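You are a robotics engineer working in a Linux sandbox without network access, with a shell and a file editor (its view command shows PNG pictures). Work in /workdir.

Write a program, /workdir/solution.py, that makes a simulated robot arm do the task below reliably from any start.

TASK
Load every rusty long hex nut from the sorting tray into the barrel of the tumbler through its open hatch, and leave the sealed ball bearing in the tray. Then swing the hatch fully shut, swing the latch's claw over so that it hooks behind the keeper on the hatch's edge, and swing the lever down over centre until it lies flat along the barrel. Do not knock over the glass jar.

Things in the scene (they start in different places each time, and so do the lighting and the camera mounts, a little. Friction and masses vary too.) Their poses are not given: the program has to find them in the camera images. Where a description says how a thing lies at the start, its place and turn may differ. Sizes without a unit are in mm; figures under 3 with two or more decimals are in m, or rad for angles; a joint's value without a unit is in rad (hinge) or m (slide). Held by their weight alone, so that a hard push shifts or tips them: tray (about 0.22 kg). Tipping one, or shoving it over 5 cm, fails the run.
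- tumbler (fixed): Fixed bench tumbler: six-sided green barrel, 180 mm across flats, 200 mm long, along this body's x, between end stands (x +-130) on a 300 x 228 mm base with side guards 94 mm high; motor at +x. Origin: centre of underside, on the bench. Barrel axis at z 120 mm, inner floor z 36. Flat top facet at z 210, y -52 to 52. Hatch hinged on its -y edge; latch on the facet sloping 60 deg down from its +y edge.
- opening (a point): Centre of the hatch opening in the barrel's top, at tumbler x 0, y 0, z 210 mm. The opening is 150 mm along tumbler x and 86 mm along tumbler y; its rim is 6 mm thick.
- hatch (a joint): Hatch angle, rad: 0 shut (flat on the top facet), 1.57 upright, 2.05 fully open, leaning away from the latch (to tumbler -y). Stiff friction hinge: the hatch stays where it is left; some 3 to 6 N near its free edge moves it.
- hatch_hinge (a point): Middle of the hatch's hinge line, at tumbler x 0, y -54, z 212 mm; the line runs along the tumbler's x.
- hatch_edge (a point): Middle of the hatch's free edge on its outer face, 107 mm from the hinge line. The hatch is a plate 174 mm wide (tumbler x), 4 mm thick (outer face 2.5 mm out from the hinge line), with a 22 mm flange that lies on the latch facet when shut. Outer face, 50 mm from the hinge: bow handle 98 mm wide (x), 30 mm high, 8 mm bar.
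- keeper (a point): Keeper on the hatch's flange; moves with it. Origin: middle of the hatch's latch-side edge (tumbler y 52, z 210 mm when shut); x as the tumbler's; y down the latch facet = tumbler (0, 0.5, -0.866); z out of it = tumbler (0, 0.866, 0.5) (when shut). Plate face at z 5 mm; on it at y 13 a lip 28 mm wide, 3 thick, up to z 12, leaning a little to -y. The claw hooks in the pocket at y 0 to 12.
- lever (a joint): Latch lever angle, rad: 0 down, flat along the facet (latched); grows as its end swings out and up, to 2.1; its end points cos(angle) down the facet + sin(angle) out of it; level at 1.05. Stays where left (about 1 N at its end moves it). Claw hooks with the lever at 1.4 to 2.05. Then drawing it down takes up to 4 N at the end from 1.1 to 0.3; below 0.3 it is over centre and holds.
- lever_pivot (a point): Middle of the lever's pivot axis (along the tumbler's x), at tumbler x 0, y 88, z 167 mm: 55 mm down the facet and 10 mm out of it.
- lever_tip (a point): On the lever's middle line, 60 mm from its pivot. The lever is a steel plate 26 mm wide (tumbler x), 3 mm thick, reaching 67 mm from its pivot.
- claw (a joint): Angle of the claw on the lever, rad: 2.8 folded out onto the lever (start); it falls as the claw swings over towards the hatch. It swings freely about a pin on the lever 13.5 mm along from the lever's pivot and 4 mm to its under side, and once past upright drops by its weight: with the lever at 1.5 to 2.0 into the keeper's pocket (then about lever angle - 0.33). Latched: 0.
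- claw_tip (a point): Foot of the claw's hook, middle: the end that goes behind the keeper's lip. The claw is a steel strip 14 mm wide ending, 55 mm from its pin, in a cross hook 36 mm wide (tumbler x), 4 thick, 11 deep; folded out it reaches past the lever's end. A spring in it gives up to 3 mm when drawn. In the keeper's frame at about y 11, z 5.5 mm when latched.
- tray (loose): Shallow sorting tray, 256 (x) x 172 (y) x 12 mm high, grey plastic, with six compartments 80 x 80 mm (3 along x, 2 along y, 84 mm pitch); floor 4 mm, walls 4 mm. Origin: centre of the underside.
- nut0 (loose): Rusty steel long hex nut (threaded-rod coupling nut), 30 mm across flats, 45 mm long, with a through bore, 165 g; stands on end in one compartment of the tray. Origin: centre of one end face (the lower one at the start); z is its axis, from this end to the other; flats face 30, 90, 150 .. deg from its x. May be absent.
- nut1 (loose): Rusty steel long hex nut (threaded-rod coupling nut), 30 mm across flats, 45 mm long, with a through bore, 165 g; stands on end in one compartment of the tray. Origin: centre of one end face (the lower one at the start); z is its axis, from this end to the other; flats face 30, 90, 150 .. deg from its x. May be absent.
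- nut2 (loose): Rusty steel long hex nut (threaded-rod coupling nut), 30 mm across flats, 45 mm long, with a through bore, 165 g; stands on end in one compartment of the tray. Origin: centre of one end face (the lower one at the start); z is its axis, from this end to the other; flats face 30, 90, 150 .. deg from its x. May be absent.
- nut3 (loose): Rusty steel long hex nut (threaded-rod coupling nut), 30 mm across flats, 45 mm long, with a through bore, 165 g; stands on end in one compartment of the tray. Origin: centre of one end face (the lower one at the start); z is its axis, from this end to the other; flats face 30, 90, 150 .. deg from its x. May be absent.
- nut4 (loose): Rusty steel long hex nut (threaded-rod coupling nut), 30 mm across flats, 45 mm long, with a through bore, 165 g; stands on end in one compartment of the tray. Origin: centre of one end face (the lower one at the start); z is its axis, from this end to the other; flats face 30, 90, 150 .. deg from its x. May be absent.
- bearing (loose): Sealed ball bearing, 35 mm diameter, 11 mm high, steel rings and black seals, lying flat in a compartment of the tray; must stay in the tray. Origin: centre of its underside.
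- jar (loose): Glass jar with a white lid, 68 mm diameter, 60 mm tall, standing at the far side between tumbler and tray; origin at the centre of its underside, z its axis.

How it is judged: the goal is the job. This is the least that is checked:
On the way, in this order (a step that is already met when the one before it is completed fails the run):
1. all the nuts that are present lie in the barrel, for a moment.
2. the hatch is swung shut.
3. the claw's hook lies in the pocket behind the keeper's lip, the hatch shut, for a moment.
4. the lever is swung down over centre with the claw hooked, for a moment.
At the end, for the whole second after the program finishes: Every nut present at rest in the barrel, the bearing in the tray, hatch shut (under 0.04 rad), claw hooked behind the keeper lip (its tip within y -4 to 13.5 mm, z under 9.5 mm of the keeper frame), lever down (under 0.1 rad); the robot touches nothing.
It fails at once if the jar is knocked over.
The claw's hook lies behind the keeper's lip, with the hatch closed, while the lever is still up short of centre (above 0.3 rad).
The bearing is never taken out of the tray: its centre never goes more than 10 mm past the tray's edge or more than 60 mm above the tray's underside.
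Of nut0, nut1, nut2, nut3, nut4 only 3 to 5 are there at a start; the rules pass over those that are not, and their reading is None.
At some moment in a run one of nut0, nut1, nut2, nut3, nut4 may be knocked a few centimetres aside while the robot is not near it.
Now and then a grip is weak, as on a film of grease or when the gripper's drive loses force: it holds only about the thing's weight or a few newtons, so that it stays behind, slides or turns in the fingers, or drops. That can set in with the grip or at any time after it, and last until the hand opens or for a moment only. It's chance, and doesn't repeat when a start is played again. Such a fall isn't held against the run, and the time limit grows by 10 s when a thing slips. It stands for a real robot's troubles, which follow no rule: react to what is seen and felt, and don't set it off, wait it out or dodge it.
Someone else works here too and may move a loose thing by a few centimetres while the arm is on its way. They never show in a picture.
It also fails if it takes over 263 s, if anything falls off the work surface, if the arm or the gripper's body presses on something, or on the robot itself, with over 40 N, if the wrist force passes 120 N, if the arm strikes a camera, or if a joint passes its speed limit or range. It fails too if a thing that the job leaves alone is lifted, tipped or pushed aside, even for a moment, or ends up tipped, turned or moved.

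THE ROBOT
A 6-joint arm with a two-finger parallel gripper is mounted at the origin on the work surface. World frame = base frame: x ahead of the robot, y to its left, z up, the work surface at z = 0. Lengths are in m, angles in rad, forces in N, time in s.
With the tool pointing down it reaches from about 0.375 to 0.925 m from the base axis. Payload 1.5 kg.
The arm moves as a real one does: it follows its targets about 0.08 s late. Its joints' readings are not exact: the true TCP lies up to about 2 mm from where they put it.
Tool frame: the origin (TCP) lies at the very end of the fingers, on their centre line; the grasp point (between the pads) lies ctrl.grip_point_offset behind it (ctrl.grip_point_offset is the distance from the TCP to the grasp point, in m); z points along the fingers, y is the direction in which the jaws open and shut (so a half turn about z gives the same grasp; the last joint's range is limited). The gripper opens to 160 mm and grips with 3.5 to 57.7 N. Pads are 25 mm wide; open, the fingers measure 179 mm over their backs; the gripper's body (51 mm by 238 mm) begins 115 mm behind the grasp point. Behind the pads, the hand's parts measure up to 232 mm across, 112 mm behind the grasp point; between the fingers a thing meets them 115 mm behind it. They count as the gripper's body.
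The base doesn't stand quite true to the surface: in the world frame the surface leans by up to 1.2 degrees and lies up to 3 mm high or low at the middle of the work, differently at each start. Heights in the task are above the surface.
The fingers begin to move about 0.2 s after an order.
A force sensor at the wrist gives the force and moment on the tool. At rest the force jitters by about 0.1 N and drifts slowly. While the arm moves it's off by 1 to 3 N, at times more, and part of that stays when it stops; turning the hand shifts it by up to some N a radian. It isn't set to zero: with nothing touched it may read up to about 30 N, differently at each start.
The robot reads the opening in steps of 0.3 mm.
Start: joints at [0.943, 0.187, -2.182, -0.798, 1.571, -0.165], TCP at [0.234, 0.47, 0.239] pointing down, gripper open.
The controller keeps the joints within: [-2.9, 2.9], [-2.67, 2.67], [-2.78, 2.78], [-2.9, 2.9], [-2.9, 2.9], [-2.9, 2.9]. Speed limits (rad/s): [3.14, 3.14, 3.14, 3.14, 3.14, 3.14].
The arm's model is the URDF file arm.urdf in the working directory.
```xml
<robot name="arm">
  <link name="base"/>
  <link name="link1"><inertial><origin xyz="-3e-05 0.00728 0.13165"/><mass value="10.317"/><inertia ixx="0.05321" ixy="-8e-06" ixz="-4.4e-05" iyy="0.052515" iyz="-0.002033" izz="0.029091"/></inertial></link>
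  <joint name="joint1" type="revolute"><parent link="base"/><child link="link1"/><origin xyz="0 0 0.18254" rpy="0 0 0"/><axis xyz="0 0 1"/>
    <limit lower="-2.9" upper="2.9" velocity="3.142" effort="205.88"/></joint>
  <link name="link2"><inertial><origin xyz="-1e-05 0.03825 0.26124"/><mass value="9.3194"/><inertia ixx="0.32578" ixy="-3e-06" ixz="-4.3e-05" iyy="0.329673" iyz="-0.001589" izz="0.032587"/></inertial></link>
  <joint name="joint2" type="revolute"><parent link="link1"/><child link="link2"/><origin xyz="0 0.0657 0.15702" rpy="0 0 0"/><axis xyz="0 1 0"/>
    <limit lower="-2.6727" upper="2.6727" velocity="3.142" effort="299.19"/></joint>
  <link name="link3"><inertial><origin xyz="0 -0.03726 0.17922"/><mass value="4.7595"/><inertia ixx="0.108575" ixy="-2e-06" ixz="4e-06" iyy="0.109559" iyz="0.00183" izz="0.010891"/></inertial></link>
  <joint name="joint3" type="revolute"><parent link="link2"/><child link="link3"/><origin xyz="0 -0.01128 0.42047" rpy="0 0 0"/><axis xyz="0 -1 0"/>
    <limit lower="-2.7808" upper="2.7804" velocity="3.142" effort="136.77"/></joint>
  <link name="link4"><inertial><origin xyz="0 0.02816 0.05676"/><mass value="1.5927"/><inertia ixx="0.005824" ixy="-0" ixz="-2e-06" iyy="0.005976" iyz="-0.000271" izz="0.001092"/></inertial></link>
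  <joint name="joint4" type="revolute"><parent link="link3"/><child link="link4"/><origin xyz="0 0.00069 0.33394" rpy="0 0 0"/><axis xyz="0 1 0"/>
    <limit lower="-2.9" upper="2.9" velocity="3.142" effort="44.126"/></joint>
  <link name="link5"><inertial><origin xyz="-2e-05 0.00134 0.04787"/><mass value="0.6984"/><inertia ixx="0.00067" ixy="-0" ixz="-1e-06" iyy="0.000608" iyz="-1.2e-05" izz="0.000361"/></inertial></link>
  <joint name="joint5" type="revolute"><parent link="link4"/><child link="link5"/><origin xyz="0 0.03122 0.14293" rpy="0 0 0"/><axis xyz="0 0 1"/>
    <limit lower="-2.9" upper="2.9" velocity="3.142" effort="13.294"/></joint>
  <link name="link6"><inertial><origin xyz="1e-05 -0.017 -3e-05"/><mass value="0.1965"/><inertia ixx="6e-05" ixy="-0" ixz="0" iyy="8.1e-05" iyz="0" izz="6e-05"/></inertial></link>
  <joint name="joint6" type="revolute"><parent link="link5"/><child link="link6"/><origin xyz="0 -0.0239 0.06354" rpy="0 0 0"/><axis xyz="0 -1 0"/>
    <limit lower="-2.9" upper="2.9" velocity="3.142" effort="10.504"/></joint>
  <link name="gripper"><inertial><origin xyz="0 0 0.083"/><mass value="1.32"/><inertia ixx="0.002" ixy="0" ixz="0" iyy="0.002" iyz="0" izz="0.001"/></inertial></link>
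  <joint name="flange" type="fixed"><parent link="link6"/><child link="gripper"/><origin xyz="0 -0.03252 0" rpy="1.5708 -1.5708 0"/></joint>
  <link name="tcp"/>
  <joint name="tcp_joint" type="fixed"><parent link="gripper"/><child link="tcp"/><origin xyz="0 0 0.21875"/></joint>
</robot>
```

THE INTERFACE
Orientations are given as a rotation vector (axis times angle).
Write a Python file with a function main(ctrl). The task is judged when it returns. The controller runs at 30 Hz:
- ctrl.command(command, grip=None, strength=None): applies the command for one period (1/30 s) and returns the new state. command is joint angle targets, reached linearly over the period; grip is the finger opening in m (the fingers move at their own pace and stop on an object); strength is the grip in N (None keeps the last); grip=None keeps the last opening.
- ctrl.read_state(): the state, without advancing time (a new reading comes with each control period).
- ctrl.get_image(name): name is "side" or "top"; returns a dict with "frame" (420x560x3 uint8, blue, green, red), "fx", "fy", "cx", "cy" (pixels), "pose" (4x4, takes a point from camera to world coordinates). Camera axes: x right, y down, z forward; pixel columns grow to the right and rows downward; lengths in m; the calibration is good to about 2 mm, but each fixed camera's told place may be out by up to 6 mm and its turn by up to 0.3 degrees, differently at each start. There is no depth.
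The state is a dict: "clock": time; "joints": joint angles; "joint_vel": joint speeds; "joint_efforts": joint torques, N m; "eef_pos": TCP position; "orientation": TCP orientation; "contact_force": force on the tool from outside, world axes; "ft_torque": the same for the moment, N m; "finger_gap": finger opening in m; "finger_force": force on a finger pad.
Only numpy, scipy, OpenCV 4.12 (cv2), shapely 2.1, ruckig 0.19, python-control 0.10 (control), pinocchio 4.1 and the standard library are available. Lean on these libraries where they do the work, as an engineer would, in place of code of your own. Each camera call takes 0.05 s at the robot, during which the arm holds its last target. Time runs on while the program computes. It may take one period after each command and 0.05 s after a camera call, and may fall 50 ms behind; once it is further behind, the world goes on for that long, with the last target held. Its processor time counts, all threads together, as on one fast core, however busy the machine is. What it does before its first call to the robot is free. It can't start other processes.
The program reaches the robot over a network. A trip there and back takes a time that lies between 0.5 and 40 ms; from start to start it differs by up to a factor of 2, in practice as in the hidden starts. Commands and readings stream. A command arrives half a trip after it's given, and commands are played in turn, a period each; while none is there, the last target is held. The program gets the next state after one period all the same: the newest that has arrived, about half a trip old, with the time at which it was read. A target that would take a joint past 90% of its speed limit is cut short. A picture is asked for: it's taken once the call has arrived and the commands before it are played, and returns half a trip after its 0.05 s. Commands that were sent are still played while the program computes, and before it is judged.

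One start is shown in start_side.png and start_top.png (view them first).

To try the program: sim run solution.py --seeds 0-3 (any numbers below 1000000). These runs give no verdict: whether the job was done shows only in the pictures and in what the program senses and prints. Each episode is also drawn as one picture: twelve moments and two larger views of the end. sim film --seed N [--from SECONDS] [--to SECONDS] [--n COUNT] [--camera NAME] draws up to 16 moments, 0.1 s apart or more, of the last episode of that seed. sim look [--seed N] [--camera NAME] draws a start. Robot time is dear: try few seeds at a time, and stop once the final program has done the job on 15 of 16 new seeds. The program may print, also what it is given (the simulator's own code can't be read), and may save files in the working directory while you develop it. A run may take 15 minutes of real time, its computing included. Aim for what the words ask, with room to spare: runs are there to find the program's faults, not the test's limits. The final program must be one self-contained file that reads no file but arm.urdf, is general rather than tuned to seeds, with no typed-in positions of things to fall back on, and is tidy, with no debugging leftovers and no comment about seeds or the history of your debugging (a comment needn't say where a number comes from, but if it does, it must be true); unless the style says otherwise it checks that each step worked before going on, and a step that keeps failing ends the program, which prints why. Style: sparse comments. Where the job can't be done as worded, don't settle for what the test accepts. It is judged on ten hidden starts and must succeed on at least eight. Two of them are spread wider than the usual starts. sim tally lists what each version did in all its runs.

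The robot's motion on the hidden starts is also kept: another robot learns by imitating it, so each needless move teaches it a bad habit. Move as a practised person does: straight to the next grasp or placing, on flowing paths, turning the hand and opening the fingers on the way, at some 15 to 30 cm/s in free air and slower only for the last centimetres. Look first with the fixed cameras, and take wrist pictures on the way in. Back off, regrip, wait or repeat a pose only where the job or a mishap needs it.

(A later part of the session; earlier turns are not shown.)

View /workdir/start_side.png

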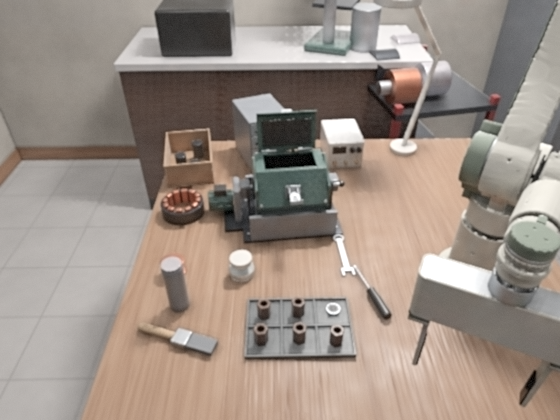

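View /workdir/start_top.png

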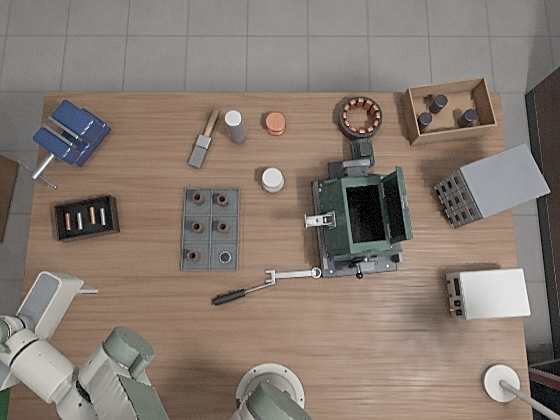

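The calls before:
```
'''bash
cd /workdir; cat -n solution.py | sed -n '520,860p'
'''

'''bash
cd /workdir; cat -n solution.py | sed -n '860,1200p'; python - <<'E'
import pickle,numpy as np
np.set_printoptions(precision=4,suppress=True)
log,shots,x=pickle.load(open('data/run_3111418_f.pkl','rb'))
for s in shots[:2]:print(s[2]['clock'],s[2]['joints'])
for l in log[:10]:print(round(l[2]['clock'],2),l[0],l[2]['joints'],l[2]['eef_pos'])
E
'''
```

```text
   520	
   521	    def record(self, state):
   522	        self.state = state
   523	        self.forces.append(np.array(state["contact_force"]))
   524	
   525	    def tare(self):
   526	        self.bias = np.mean(self.forces, 0)
   527	
   528	    def solve(self, pose, q):
   529	        """The joint angles near q for a pose, or None if it is out of reach."""
   530	        rotation = pin.exp3(pose[3:]) @ self.DOWN
   531	        for _ in range(12):
   532	            jacobian = pin.computeFrameJacobian(self.model, self.data, q, self.tcp, pin.LOCAL_WORLD_ALIGNED)
   533	            tool = pin.updateFramePlacement(self.model, self.data, self.tcp)
   534	            error = np.r_[pose[:3] - tool.translation, pin.log3(rotation @ tool.rotation.T)]
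   535	            if abs(error).max() < 1e-5:
   536	                return q if np.all(abs(q) < self.model.upperPositionLimit - 0.004) else None
   537	            q = q + np.clip(np.linalg.solve(jacobian, error), -0.4, 0.4)
   538	        return None
   539	
   540	    def can_follow(self, poses):
   541	        q = self.joints
   542	        for pose in poses:
   543	            q = self.solve(pose, q)
   544	            if q is None or np.any(abs(q) > self.model.upperPositionLimit - 0.015):
   545	                return False
   546	        return True
   547	
   548	    def step(self, pose=None):
   549	        if pose is not None:
   550	            joints = self.solve(pose, self.joints)
   551	            if joints is None:
   552	                raise Failure(f"the arm cannot reach {pose[:3].round(3)}")
   553	            self.pose, self.joints = pose.copy(), joints
   554	        self.record(self.ctrl.command(self.joints, grip=self.opening, strength=self.strength))
   555	
   556	    def hold(self, seconds):
   557	        for _ in range(round(seconds / DT)):
   558	            self.step()
   559	
   560	    def timed(self, poses, speeds, ease):
   561	        """One pose per period along a polyline, its corners and ends eased over some seconds."""
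   562	        poses = np.vstack([self.pose, poses])
   563	        legs = np.diff(poses, axis=0)
   564	        times = np.r_[0, np.cumsum(np.maximum(np.linalg.norm(legs[:, :3], axis=1) / speeds,
   565	                                              np.linalg.norm(legs[:, 3:], axis=1) / self.TURN_SPEED))]
   566	        kernel = np.hanning(round(ease / DT) + 2)[1:-1]
   567	        clock = np.arange(-len(kernel) + 2, times[-1] / DT + len(kernel)) * DT
   568	        return np.stack([np.convolve(np.interp(clock, times, column), kernel / kernel.sum(), "valid")
   569	                         for column in poses.T], 1)
   570	
   571	    def move(self, poses, speeds, ease=0.4, halt=None, brake=None, on_way=None):
   572	        """Returns False if halt() stopped the arm at once, or brake() brought it gently to rest."""
   573	        track = self.timed(poses, speeds, ease)
   574	        for k, pose in enumerate(track):
   575	            self.step(pose)
   576	            if on_way:
   577	                on_way()
   578	            if halt and halt():
   579	                return False
   580	            if brake and brake():
   581	                for at in k + np.cumsum(np.linspace(1, 0, 9)[1:-1]):
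   582	                    self.step(np.array([np.interp(at, np.arange(len(track)), c) for c in track.T]))
   583	                return False
   584	        return True
   585	
   586	    def relax(self):
   587	        """Takes up the pose the tool has been stopped at."""
   588	        self.step(np.r_[self.state["eef_pos"], self.pose[3:]])
   589	
   590	    def pinch(self, strength):
   591	        """Closes the fingers, giving way sideways so that they centre on what they meet."""
   592	        self.opening, self.strength = 0.0, strength
   593	        jaws = pin.exp3(self.pose[3:]) @ self.DOWN[:, 1]
   594	        gaps = []
   595	        for _ in range(45):
   596	            push = self.force @ jaws
   597	            give = np.clip(np.sign(push) * max(abs(push) - 2, 0) * 0.03 * MM, -0.5 * MM, 0.5 * MM)
   598	            self.step(self.pose + np.r_[jaws * give, 0, 0, 0])
   599	            gaps.append(self.gap)
   600	            firm = self.state["finger_force"] > 2 and abs(push) < 4
   601	            if self.gap < 15 * MM or len(gaps) > 4 and firm and np.ptp(gaps[-3:]) < 0.4 * MM:
   602	                break
   603	        return self.gap
   604	
   605	    def look(self, *names):
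   606	        pics = []
   607	        for name in names or CAMERAS:
   608	            shot = self.ctrl.get_image(name)
   609	            self.record(self.ctrl.read_state())
   610	            pics.append(Picture(name, shot, self.state))
   611	        return pics
   612	
   613	    def shade(self, scene, pic):
   614	        """Mask of the pixels that the arm may cover in a picture."""
   615	        pin.framesForwardKinematics(self.model, self.data, np.array(pic.state["joints"]))
   616	        tool = self.data.oMf[self.tcp]
   617	        joints = [np.zeros(3)] + [m.translation for m in self.data.oMi[1:]]
   618	        limbs = [(a, b, (0.11, 0.12, 0.12, 0.08, 0.055, 0.05)[k]) for k, (a, b) in enumerate(zip(joints, joints[1:]))]
   619	        limbs += [(*apply(tool, [[0, -0.1, -0.175], [0, 0.1, -0.175]]), 0.06),
   620	                  (*apply(tool, [[0, 0, -0.2], [0, 0, -0.03]]), 0.045)]
   621	        mask = np.zeros(pic.light.shape, np.uint8)
   622	        for a, b, radius in limbs:
   623	            for point in np.linspace(a, b, 8):
   624	                size = radius * pic.focal[0] / scene.camera(pic).actInv(point)[2]
   625	                cv2.circle(mask, np.int32(scene.project(pic, point)), int(abs(size)), 1, -1)
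   626	        return mask
   627	
   628	
   629	def rounded(before, corner, after):
   630	    t = np.linspace(0, 1, 9)[:, None]
   631	    return (1 - t) ** 2 * before + 2 * t * (1 - t) * corner + t ** 2 * after
   632	
   633	
   634	def towards(start, end, distance):
   635	    gap = np.linalg.norm(end - start)
   636	    return start + (end - start) * min(distance / max(gap, 1e-9), 1)
   637	
   638	
   639	def backed_off(pose, height):
   640	    """The pose drawn back along the fingers to a height."""
   641	    back = pin.exp3(pose[3:])[:, 2]
   642	    return pose + np.r_[back * (height - pose[2]) / back[2], 0, 0, 0]
   643	
   644	
   645	def turning(points, start, end, first=0, last=-1):
   646	    """Poses along the points that turn from start to end between two of them."""
   647	    run = np.r_[0, np.cumsum(np.linalg.norm(np.diff(points, axis=0), axis=1))]
   648	    share = np.interp(run, [run[first], run[last] + 1e-9], [0, 1])[:, None]
   649	    return np.c_[points, start + (end - start) * share]
   650	
   651	
   652	FREE_SPEED = 0.28
   653	CARRY_HEIGHT = 0.285
   654	RELEASE_HEIGHT = 0.112
   655	RELEASE_SPOTS = np.array([[0, 0], [-34, -18], [34, -18], [-34, 18], [34, 18]]) * MM
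   656	HOVER_HEIGHT = 0.076
   657	NUT_GRIP, HOOK_GRIP = 30, 32
   658	CLAW_RAISED, CLAW_OVER, LEVER_HOOKING = 1.47, 2.1, 1.82
   659	CLAW_STRETCH = 2 * MM
   660	PAD_HALF, FINGER_THICKNESS = 12.5 * MM, 11 * MM
   661	HINGE = np.array([-54, 212]) * MM
   662	HATCH_LENGTH, HATCH_FACE, HATCH_OPEN = 107 * MM, 2.5 * MM, 2.05
   663	TUMBLER_BULK = np.array([[[-150, -116, 0], [150, 116, 96]], [[-110, -106, 0], [110, 106, 150]],
   664	                         [[-110, -88, 0], [110, 88, 222]], [[-170, -60, 0], [260, 60, 170]],
   665	                         [[-20, 0, 110], [20, 162, 205]], [[-90, -125, 200], [90, -50, 335]]]) * MM
   666	
   667	
   668	class Job:
   669	    def __init__(self, arm):
   670	        self.arm, self.scene = arm, Scene()
   671	        self.look()
   672	        self.first = self.pics
   673	        self.scene.survey(*self.pics)
   674	        self.tray = self.scene.x[Scene.SLOT["tray"]].copy()
   675	        self.calibrations = 0
   676	        self.rise = 0.0
   677	        self.dropped_by_opening = 0
   678	
   679	    @property
   680	    def tumbler(self):
   681	        return pin.SE3(np.eye(3), UP * self.rise) * self.scene.pose("tumbler")
   682	
   683	    def at(self, y, z, x=0.0):
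   684	        """The pose at a point of the tumbler's frame, with the jaws along the barrel."""
   685	        frame = self.tumbler
   686	        return np.r_[frame.act(np.array([x, y, z])), pin.log3(frame.rotation)]
   687	
   688	    def local(self, pose):
   689	        return self.tumbler.actInv(np.array(pose[:3]))
   690	
   691	    def look(self):
   692	        self.pics = self.arm.look()
   693	        self.arm.tare()
   694	        for pic in self.pics:
   695	            pic.hidden = self.arm.shade(self.scene, pic)
   696	
   697	    def calibrate(self, pics):
   698	        scene = self.scene
   699	        kept = len(scene.edges)
   700	        for reach, tolerance in ((3.5, 0.5),) if self.calibrations else ((7, 2.0), (3, 0.5)):
   701	            del scene.edges[kept:]
   702	            for pic in pics:
   703	                scene.measure_hand(pic, reach)
   704	            scene.adjust(tolerance)
   705	        self.calibrations += 1
   706	
   707	    def run(self):
   708	        self.load_nuts()
   709	        self.shut_hatch()
   710	        self.latch()
   711	
   712	    # Nuts
   713	
   714	    def seeing(self, xy):
   715	        """Those of the latest pictures in which the arm does not hide a place on the bench."""
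   716	        point = np.append(xy, self.scene.bench_z(xy) + Nut.FLATS)
   717	        return [pic for pic in self.pics if not sample(pic.hidden, self.scene.project(pic, point))]
   718	
   719	    def spots_in_tray(self, known):
   720	        """Rough places of the nuts in the tray; where the arm hides it from above, the known ones."""
   721	        top = self.pics[0]
   722	        if self.pics is not self.first:
   723	            contrast, place = self.scene.find_rectangle(top, top.warmth, TRAY, self.tray[:2], 0.07,
   724	                                                        self.tray[2] + np.radians(range(-12, 13, 3)))
   725	            if contrast > 0.06:
   726	                self.tray = place
   727	        return ([xy for xy in rusty_spots(self.scene, top, self.tray) if top in self.seeing(xy)]
   728	                + [xy for xy in known if top not in self.seeing(xy)])
   729	
   730	    def grasps(self, nut, others):
   731	        """Grasps that clear the tumbler, as (cost, pose, opening); turning, leaning and crowding cost."""
   732	        scene, top, into_tumbler = self.scene, self.pics[0], self.tumbler.inverse()
   733	        square = scene.x[Scene.SLOT["tumbler"]][2]
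   734	        by_tray = np.all(abs(scene.on_bench(*self.tray).actInv(np.append(nut.xy, 0))[:2]) < TRAY[1, :2] + 0.03)
   735	        if nut.standing:
   736	            tip, faces = nut.floor + 22 * MM, [(np.pi / 6 + k * np.pi / 3, nut.FLATS, 0) for k in range(3)]
   737	        else:
   738	            tip = TRAY[1, 2] + 3 * MM if by_tray else 5 * MM
   739	            faces = [(0, nut.LENGTH, 0), (np.pi / 2, nut.CORNERS, 2 * by_tray)]
   740	        body = list(itertools.product([-0.026, 0.026], np.linspace(-0.119, 0.119, 9), np.linspace(0.124, 0.34, 5)))
   741	        for (normal, width, cost), play in itertools.product(faces, (24 * MM, 14 * MM)):
   742	            opening = width + play
   743	            across = np.outer([-1, 1], opening / 2 + np.array([0, FINGER_THICKNESS])).ravel()
   744	            fingers = list(itertools.product([-PAD_HALF, 0, PAD_HALF], across, [0, 0.03, 0.08]))
   745	            shape = np.array(fingers + body)[:, [1, 0, 2]]
   746	            for lean, skew in itertools.product([0, 0.3, -0.3, 0.6, -0.6], [0, -0.3, 0.3]):
   747	                turn = wrap(nut.yaw + normal - square, np.pi) + skew
   748	                rotation = rot_z(square + turn) @ pin.exp3(np.array([-lean, 0, 0]))
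   749	                point = np.append(nut.xy - rotation[:2, 2] * 8 * MM,
   750	                                  scene.bench_z(nut.xy) + tip + PAD_HALF * abs(np.sin(lean)))
   751	                hand = point + shape @ rotation.T
   752	                tips = hand[:len(fingers):3]
   753	                inside = apply(into_tumbler, hand)[:, None]
   754	                room = np.maximum(TUMBLER_BULK[:, 0] - inside, inside - TUMBLER_BULK[:, 1]).max(2).min()
   755	                if room < 0:
   756	                    continue
   757	                crowding = 600 * max(8 * MM - room, 0) + 50 * (24 * MM - play)
   758	                if others:
   759	                    crowding += 200 * max(26 * MM - np.linalg.norm(tips[:, None, :2] - others, axis=2).min(), 0)
   760	                if not nut.floor:
   761	                    crowding += 12 * np.mean(sample(top.clutter, scene.project(top, tips)))
   762	                yield (cost + abs(turn) + 4 * abs(skew) + 3 * abs(lean) + crowding,
   763	                       np.r_[point, pin.log3(rotation)], opening)
   764	
   765	    def plan_grasp(self, nut, others):
   766	        behind_hatch = self.local(np.append(nut.xy, 0))[1] < -0.02
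   767	        for _, grasp, opening in [] if behind_hatch else sorted(self.grasps(nut, others), key=lambda g: g[0]):
   768	            path = self.way_to(backed_off(grasp, HOVER_HEIGHT))
   769	            if self.arm.can_follow([*path, grasp, *self.way_over(grasp, self.at(0, CARRY_HEIGHT))]):
   770	                return path, grasp, opening
   771	        raise Failure("a nut lies where the hand cannot get at it")
   772	
   773	    def way_over(self, start, end):
   774	        """Points of an arch between a place by the bench and a place inside the barrel."""
   775	        frame = self.tumbler
   776	        outer, inner = self.local(start), self.local(end)
   777	        back = frame.rotation.T @ pin.exp3(start[3:])[:, 2]
   778	        top_outer = outer + back * (CARRY_HEIGHT - outer[2]) / back[2]
   779	        top_inner = np.array([inner[0] / 2, 0, CARRY_HEIGHT])
   780	        entry = np.append(top_inner[:2], max(inner[2], OPENING[0, 2]))
   781	        span = np.linalg.norm(top_outer - top_inner)
   782	        sweep = np.clip(2.5 * (outer[1] - 0.14), 0.03, 0.19)
   783	        points = np.vstack([rounded(towards(top_outer, outer, sweep), top_outer,
   784	                                    towards(top_outer, top_inner, max(span - 0.08, span / 2))),
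   785	                            rounded(towards(top_inner, top_outer, min(0.08, span / 2)), top_inner, entry)])
   786	        return turning(apply(frame, points), start[3:], end[3:], 2, 12)
   787	
   788	    def way_to(self, hover):
   789	        pose = self.arm.pose
   790	        if np.linalg.norm(self.local(pose)[:2]) < 0.1:
   791	            return np.vstack([self.way_over(hover, pose)[::-1], hover])
   792	        corner = np.append(hover[:2], max(hover[2], pose[2]))
   793	        return turning(rounded(pose[:3], corner, hover[:3]), pose[3:], hover[3:], 0, -2)
   794	
   795	    def approach(self, path, opening):
   796	        arm = self.arm
   797	
   798	        def open_when_clear():
   799	            _, y, z = self.local(arm.pose)
   800	            if z > OPENING[1, 2] or abs(y) > OPENING[1, 1]:
   801	                arm.opening = opening
   802	        arm.move(path, FREE_SPEED, 0.45, on_way=open_when_clear)
   803	
   804	    def relocate(self, nut, side):
   805	        """The nut as it lies now, going by a picture from the side past the fingers; None if it is gone."""
   806	        scene = self.scene
   807	        before = fit_nut(scene, self.pics[1:], nut, 6 * MM, 2 * MM)
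   808	        now = fit_nut(scene, [side], before, 44 * MM, 2 * MM)
   809	        alike = now.score > 0.55 * before.score
   810	        if before.score < 8 or alike and np.linalg.norm(now.xy - before.xy) < 5 * MM:
   811	            return nut
   812	        now = nut_near(scene, [side], now.xy, nut.floor) if alike else nut_near(scene, [side], nut.xy, nut.floor, 0.06)
   813	        return now if now.score > 20 or now.score > 10 and rustiness(scene, side, now) > 0.02 else None
   814	
   815	    def pick(self, nut, others):
   816	        """Goes to a nut and grips it. Returns whether it is in the fingers."""
   817	        arm, scene = self.arm, self.scene
   818	        path, grasp, opening = self.plan_grasp(nut, others)
   819	        self.approach(path, opening)
   820	        if self.calibrations:
   821	            side, = arm.look("side")
   822	        else:
   823	            arm.hold(2 * DT)
   824	            top, side = arm.look()
   825	            planned = nut.pose(scene).translation
   826	            self.calibrate([top, side])
   827	            nut = fit_nut(scene, self.seeing(nut.xy) or self.pics, nut, 12 * MM, 1 * MM)
   828	            grasp[:3] += nut.pose(scene).translation - planned
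   829	        now = self.relocate(nut, side)
   830	        if now is None:
   831	            return False
   832	        if now is not nut:
   833	            path, grasp, opening = self.plan_grasp(now, [xy for xy in others if np.linalg.norm(xy - now.xy) > nut.FLATS])
   834	            self.approach(path, opening)
   835	            arm.hold(0.1)
   836	
   837	        def close_on_arrival():
   838	            if arm.pose[2] < grasp[2] + 3 * MM:
   839	                arm.opening, arm.strength = 0.0, NUT_GRIP
   840	        arm.tare()
   841	        descent = [backed_off(grasp, HOVER_HEIGHT - 0.012), backed_off(grasp, grasp[2] + 0.012), grasp]
   842	        if not arm.move(descent, [0.1, 0.1, 0.06], 0.25, halt=lambda: arm.force[2] > 7, on_way=close_on_arrival):
   843	            arm.relax()
   844	            if arm.pose[2] > grasp[2] + 8 * MM:
   845	                return False
   846	        return 25 * MM < arm.pinch(NUT_GRIP) < 56 * MM
   847	
   848	    def carry(self, spot):
   849	        """Takes the gripped nut into the barrel and lets go. Returns False if it was lost on the way."""
   850	        arm = self.arm
   851	        x, y = spot[0] - np.sign(spot[0]) * (arm.gap - Nut.FLATS) / 2, spot[1]
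   852	        release = self.at(y, RELEASE_HEIGHT, x)
   853	        path = np.vstack([self.way_over(arm.pose, release), self.at(0.7 * y, RELEASE_HEIGHT + 0.03, 0.85 * x), release])
   854	
   855	        def lost():
   856	            return arm.gap < 22 * MM
   857	
   858	        def inside():
   859	            _, y, z = self.local(arm.state["eef_pos"])
   860	            return abs(y) < OPENING[1, 1] and z < OPENING[0, 2]
```

```text
   860	            return abs(y) < OPENING[1, 1] and z < OPENING[0, 2]
   861	
   862	        def struck():
   863	            return arm.force[2] > 8 and inside() or np.linalg.norm(arm.force) > 25
   864	        arrived = arm.move(path, np.r_[np.full(len(path) - 2, FREE_SPEED), 0.2, 0.1], 0.45, halt=struck, brake=lost)
   865	        if lost():
   866	            arm.hold(0.1)
   867	            return inside()
   868	        if not arrived:
   869	            arm.relax()
   870	            if not inside():
   871	                raise Failure("the nut struck something on its way to the barrel")
   872	        arm.opening = arm.gap + 10 * MM
   873	        arm.hold(2 * DT if arrived else 0.3)
   874	        return True
   875	
   876	    def clear_view(self):
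   877	        """Takes the hand above the opening, where it hides nothing that lies about the tray."""
   878	        arm = self.arm
   879	        lookout = self.at(0, CARRY_HEIGHT)
   880	        if np.linalg.norm(self.local(arm.pose)[:2]) > 0.06:
   881	            arch = self.way_over(arm.pose, lookout)[:9]
   882	            arm.move(turning(np.vstack([arch, lookout])[:, :3], arm.pose[3:], lookout[3:], 2), FREE_SPEED, 0.45)
   883	        else:
   884	            arm.hold(0.5)
   885	        self.look()
   886	
   887	    def search_bench(self):
   888	        """Looks for a nut that has left the tray, if need be also where the arm stood in the way."""
   889	        nut = fallen_nut(self.scene, self.pics, self.first, self.tray)
   890	        if nut is None:
   891	            lookout = self.at(0.38, CARRY_HEIGHT)
   892	            self.arm.move([*self.way_over(lookout, self.arm.pose)[:8:-1], lookout], FREE_SPEED, 0.45)
   893	            self.look()
   894	            nut = fallen_nut(self.scene, self.pics, self.first, self.tray)
   895	        return nut
   896	
   897	    def load(self, nut, others, spot):
   898	        """Tries to put one nut into the barrel, and looks at the bench afterwards. Returns whether it is in."""
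   899	        arm = self.arm
   900	        for _ in range(2):
   901	            gripped = self.pick(nut, others)
   902	            if gripped and self.carry(spot):
   903	                self.look()
   904	                if self.calibrations < 2:
   905	                    self.calibrate(self.pics)
   906	                return True
   907	            print("A nut slipped from the fingers." if gripped else "A nut was missed.")
   908	            arm.opening = max(arm.gap, Nut.FLATS) + 14 * MM
   909	            self.dropped_by_opening += gripped and self.local(arm.pose)[1] < 0.08
   910	            left_behind = gripped and arm.pose[2] < 0.16
   911	            if not left_behind:
   912	                break
   913	        self.clear_view()
   914	        return False
   915	
   916	    def load_nuts(self):
   917	        spots = self.spots_in_tray([])
   918	        total, loaded, mishaps = len(spots), 0, 0
   919	        if not spots:
   920	            raise Failure("no nuts were found in the tray")
   921	        while spots or loaded < total:
   922	            if spots:
   923	                spots.sort(key=lambda xy: np.linalg.norm(xy - self.arm.pose[:2]))
   924	                nut = nut_near(self.scene, self.seeing(spots[0]) or self.pics, spots[0], TRAY_FLOOR)
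   925	            else:
   926	                nut = self.search_bench()
   927	            if nut is None:
   928	                if total - loaded > self.dropped_by_opening:
   929	                    raise Failure("a nut is missing and cannot be seen on the bench")
   930	                print("The nut that slipped by the opening is not on the bench, so it is taken to have fallen in.")
   931	                break
   932	            if self.load(nut, spots[1:], RELEASE_SPOTS[loaded % len(RELEASE_SPOTS)]):
   933	                loaded, spots = loaded + 1, spots[1:]
   934	            else:
   935	                mishaps += 1
   936	                if mishaps > 6:
   937	                    raise Failure("nuts keep being missed or lost")
   938	            spots = self.spots_in_tray(spots)
   939	        self.calibrate(self.pics)
   940	
   941	    # Hatch
   942	
   943	    def shut_hatch(self):
   944	        """Pushes the hatch over from behind with the closed fingers, until it is felt to seat."""
   945	        arm = self.arm
   946	
   947	        def pushing(angle):
   948	            y, z = HINGE + offset(angle, HATCH_LENGTH - 12 * MM, HATCH_FACE)
   949	            return self.at(y - PAD_HALF, z)
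   950	        behind = (HINGE + offset(HATCH_OPEN, HATCH_LENGTH, HATCH_FACE))[0] - PAD_HALF - 12 * MM
   951	        low, high = HINGE[1] + 78 * MM, HINGE[1] + 148 * MM
   952	        over = np.vstack([rounded(self.at(0, CARRY_HEIGHT), self.at(0, high), self.at(-0.05, high)),
   953	                          rounded(self.at(behind + 0.04, high), self.at(behind, high), self.at(behind, high - 0.04)),
   954	                          self.at(behind, low)])
   955	        swing = [self.at(behind + 0.035, low + 4 * MM)] + [pushing(a) for a in np.r_[np.linspace(1.45, 0.07, 12), -0.08]]
   956	        speeds = np.r_[np.full(len(over) - 1, FREE_SPEED), 0.15, np.full(len(swing) - 3, 0.13), 0.09, 0.06, 0.016]
   957	
   958	        def close_when_clear():
   959	            if self.local(arm.pose)[2] > OPENING[1, 2] - 0.03:
   960	                arm.opening = 0.0
   961	
   962	        def seated():
   963	            nearly = self.local(arm.pose)[2] < HINGE[1] + 0.012 and arm.gap < 5 * MM
   964	            return nearly and arm.force[2] > 9 or np.linalg.norm(arm.force) > 30
   965	        felt = not arm.move(np.vstack([over, swing]), speeds, 0.4, halt=seated, on_way=close_when_clear)
   966	        short = self.local(arm.state["eef_pos"])[2] - HINGE[1] - HATCH_FACE
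   967	        if not felt or abs(short) > 6 * MM:
   968	            raise Failure("the hatch did not swing shut")
   969	        self.rise = short
   970	
   971	    # Latch
   972	
   973	    def holding(self, lever, elevation):
   974	        y, z = on_claw(lever, elevation)
   975	        return self.at(y, z - 11 * MM)
   976	
   977	    def swing_claw(self, lever):
   978	        """Takes the claw by its hook, pulls the lever up with it and lets it drop over the keeper.
   979	
   980	        The lever is pulled to its stop, which shows that the hook has not slipped, and eased back from there.
   981	        """
   982	        arm = self.arm
   983	        start = self.holding(lever, folded(lever))
   984	        x, y, z = self.local(arm.pose)
   985	        _, y_start, z_start = self.local(start)
   986	        top = max(z, z_start + 0.03, HINGE[1] + 0.035)
   987	        path = np.vstack([rounded(arm.pose, self.at(y, top), self.at((y + y_start) / 2, top)),
   988	                          rounded(self.at((y + y_start) / 2, top), self.at(y_start, top), self.at(y_start, z_start + 0.025)),
   989	                          start])
   990	        arm.opening = HOOK_WIDTH + 22 * MM
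   991	        if not arm.move(path, np.r_[np.full(len(path) - 1, 0.2), 0.08], 0.35,
   992	                        halt=lambda: self.local(arm.pose)[1] > 0.09 and arm.force[2] > 10):
   993	            return False
   994	        arm.hold(DT)
   995	        arm.tare()
   996	        if abs(arm.pinch(HOOK_GRIP) - HOOK_WIDTH) > 3 * MM:
   997	            return False
   998	        shift = arm.pose - start
   999	        # Opening the claw out from the lever first gives it purchase on the lever's short crank.
  1000	        opened, raised = min(folded(lever) + 0.7, CLAW_RAISED), max(lever, 1.6)
  1001	        stages = np.vstack([np.linspace((lever, folded(lever)), (lever, opened), 6)[1:],
  1002	                            np.linspace((lever, opened), (raised, CLAW_RAISED), 10)[1:]])
  1003	        beyond = self.holding(LEVER_STOP, CLAW_RAISED) + np.r_[UP * 10 * MM, 0, 0, 0]
  1004	        lift = np.array([self.holding(*stage) for stage in stages] + [beyond]) + shift
  1005	
  1006	        def slipped():
  1007	            return arm.gap < HOOK_WIDTH - 4 * MM
  1008	
  1009	        def stopped():
  1010	            return arm.pose[2] > beyond[2] - 15 * MM and -arm.force[2] > 15
  1011	        arm.move(lift, np.r_[np.full(len(stages), 0.09), 0.014], 0.3,
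  1012	                 halt=lambda: stopped() or np.linalg.norm(arm.force) > 40 or slipped())
  1013	        shift = np.r_[arm.state["eef_pos"], arm.pose[3:]] - self.holding(LEVER_STOP, CLAW_RAISED)
  1014	        if slipped() or not stopped():
  1015	            if not slipped():
  1016	                arm.move([arm.pose + self.holding(1.6, 1.1) - self.holding(LEVER_STOP, CLAW_RAISED)], 0.06, 0.25)
  1017	            return False
  1018	        shift[2] -= CLAW_STRETCH
  1019	        swing = [self.holding(LEVER_HOOKING, e) for e in np.linspace(CLAW_RAISED, CLAW_OVER, 5)]
  1020	        arm.move(np.array(swing) + shift, np.r_[0.03, np.full(4, 0.06)], 0.2)
  1021	        arm.opening = HOOK_WIDTH + 12 * MM
  1022	        arm.hold(0.3)
  1023	        return True
  1024	
  1025	    def draw_lever(self):
  1026	        """Presses the lever down flat with the closed fingers. Returns whether the claw was felt to draw."""
  1027	        arm = self.arm
  1028	
  1029	        def pushing(lever):
  1030	            # The fingertip's corner meets the lever's face; on the lever's end it would jam.
  1031	            radius = np.interp(lever, [0.9, 1.9], [56, 45]) * MM
  1032	            return self.at(*on_lever(lever, radius, 1.5 * MM + PAD_HALF * abs(np.sin(lever - LEVER_LEVEL))))
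  1033	        y = self.local(arm.pose)[1]
  1034	        top, y_start = HINGE[1] + 0.026, self.local(pushing(LEVER_STOP))[1]
  1035	        path = np.vstack([rounded(arm.pose, self.at(y, top), self.at((y + y_start) / 2, top)),
  1036	                          rounded(self.at((y + y_start) / 2, top), self.at(y_start, top), pushing(LEVER_STOP))])
  1037	        swing = [pushing(a) for a in np.r_[np.linspace(2.0, 0.12, 19), -0.15]]
  1038	        felt = []
  1039	
  1040	        def feel():
  1041	            arm.opening = 0.0
  1042	            radius = self.local(arm.state["eef_pos"])[1:] - LEVER_PIVOT
  1043	            force = (self.tumbler.rotation.T @ arm.force)[1:]
  1044	            felt.append((np.arctan2(radius[1], radius[0]) + LEVER_LEVEL, radius[0] * force[1] - radius[1] * force[0]))
  1045	
  1046	        def seated():
  1047	            return felt[-1][0] < 0.4 and arm.force @ normal > 9 or np.linalg.norm(arm.force) > 30
  1048	        normal = self.tumbler.rotation @ np.r_[0, unit(np.pi / 2 - LEVER_LEVEL)]
  1049	        stopped = not arm.move(np.vstack([path, swing]), np.r_[np.full(len(path), 0.07), np.full(19, 0.055), 0.016], 0.25,
  1050	                               halt=seated, on_way=feel)
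  1051	        short = (arm.state["eef_pos"] - pushing(0)[:3]) @ normal
  1052	        if not stopped or felt[-1][0] > 0.4:
  1053	            return False
  1054	        angle, torque = np.array(felt).T
  1055	        tension = torque[(angle > 0.5) & (angle < 1.1)].mean() - torque[(angle > 1.3) & (angle < 1.7)].mean()
  1056	        return abs(short) < 5 * MM and tension > 0.04
  1057	
  1058	    def withdraw(self):
  1059	        """Lifts the hand off the latch, out of the side camera's line of sight."""
  1060	        arm = self.arm
  1061	        _, y, z = self.local(arm.pose)
  1062	        path = rounded(arm.pose, self.at(y + 0.03, max(z + 0.03, 0.2)), self.at(y - 0.01, CARRY_HEIGHT + 0.01))
  1063	        arm.move(path, 0.22, 0.35)
  1064	        self.look()
  1065	
  1066	    def latch(self):
  1067	        arm = self.arm
  1068	        for _ in range(4):
  1069	            lever = find_lever(self.scene, self.pics)
  1070	            if self.swing_claw(lever):
  1071	                drawn = self.draw_lever()
  1072	                self.withdraw()
  1073	                if claw_is_over(self.scene, self.pics[1]):
  1074	                    if not drawn:
  1075	                        raise Failure("the claw is over, but did not draw the hatch tight")
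  1076	                    return
  1077	            else:
  1078	                arm.relax()
  1079	                arm.opening = HOOK_WIDTH + 22 * MM
  1080	                arm.hold(0.3)
  1081	                _, y, _ = self.local(arm.pose)
  1082	                arm.move(rounded(arm.pose, self.at(y, CARRY_HEIGHT), self.at(0, CARRY_HEIGHT)), FREE_SPEED)
  1083	                self.look()
  1084	        raise Failure("the claw keeps slipping from the fingers")
  1085	
  1086	
  1087	def main(ctrl):
  1088	    model = pin.buildModelFromUrdf("arm.urdf")
  1089	    try:
  1090	        Job(Arm(ctrl, model)).run()
  1091	    except Failure as failure:
  1092	        print(f"Stopped: {failure}")
  1093	    else:
  1094	        print("The nuts are loaded and the hatch is latched.")
0.0667 [ 0.9428  0.187  -2.1816 -0.7918  1.5709 -0.1652]
0.1333 [ 0.9428  0.187  -2.1815 -0.7918  1.5709 -0.1652]
0.42 [ 0.9427  0.187  -2.1816 -0.7919  1.5709 -0.1654] [ 0.9428  0.187  -2.1815 -0.7918  1.5709 -0.1652] [0.2334 0.4685 0.2373]
0.45 [ 0.9422  0.1868 -2.1819 -0.7919  1.5709 -0.1665] [ 0.9428  0.187  -2.1815 -0.7918  1.5709 -0.1652] [0.2334 0.4685 0.2373]
0.48 [ 0.9409  0.1864 -2.1826 -0.7922  1.5709 -0.1695] [ 0.9428  0.187  -2.1813 -0.7908  1.5709 -0.1652] [0.2333 0.4683 0.2372]
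0.52 [ 0.9383  0.1855 -2.1839 -0.7927  1.5708 -0.1753] [ 0.9428  0.1869 -2.1814 -0.7892  1.5709 -0.1656] [0.233  0.4679 0.2369]
0.55 [ 0.9339  0.1841 -2.1862 -0.7936  1.5708 -0.1852] [ 0.9427  0.1868 -2.1818 -0.7884  1.5711 -0.1675] [0.2328 0.4676 0.2366]
0.58 [ 0.9273  0.182  -2.1894 -0.7948  1.5707 -0.1998] [ 0.9417  0.1866 -2.182  -0.7884  1.5714 -0.1714] [0.2331 0.4674 0.2366]
0.62 [ 0.9184  0.1793 -2.1938 -0.7965  1.5706 -0.2198] [ 0.9393  0.1856 -2.1825 -0.7889  1.5715 -0.1782] [0.2342 0.4668 0.237 ]
0.65 [ 0.9071  0.1759 -2.1991 -0.7985  1.5705 -0.245 ] [ 0.9352  0.1842 -2.1843 -0.79    1.5715 -0.1889] [0.2359 0.4655 0.2372]
0.68 [ 0.8935  0.172  -2.2053 -0.8009  1.5704 -0.2752] [ 0.929   0.1822 -2.1874 -0.7914  1.5717 -0.2041] [0.2381 0.4632 0.2371]
0.72 [ 0.8779  0.1678 -2.212  -0.8036  1.5703 -0.3094] [ 0.9204  0.1795 -2.1917 -0.7929  1.5717 -0.2242] [0.2411 0.4599 0.2369]
```

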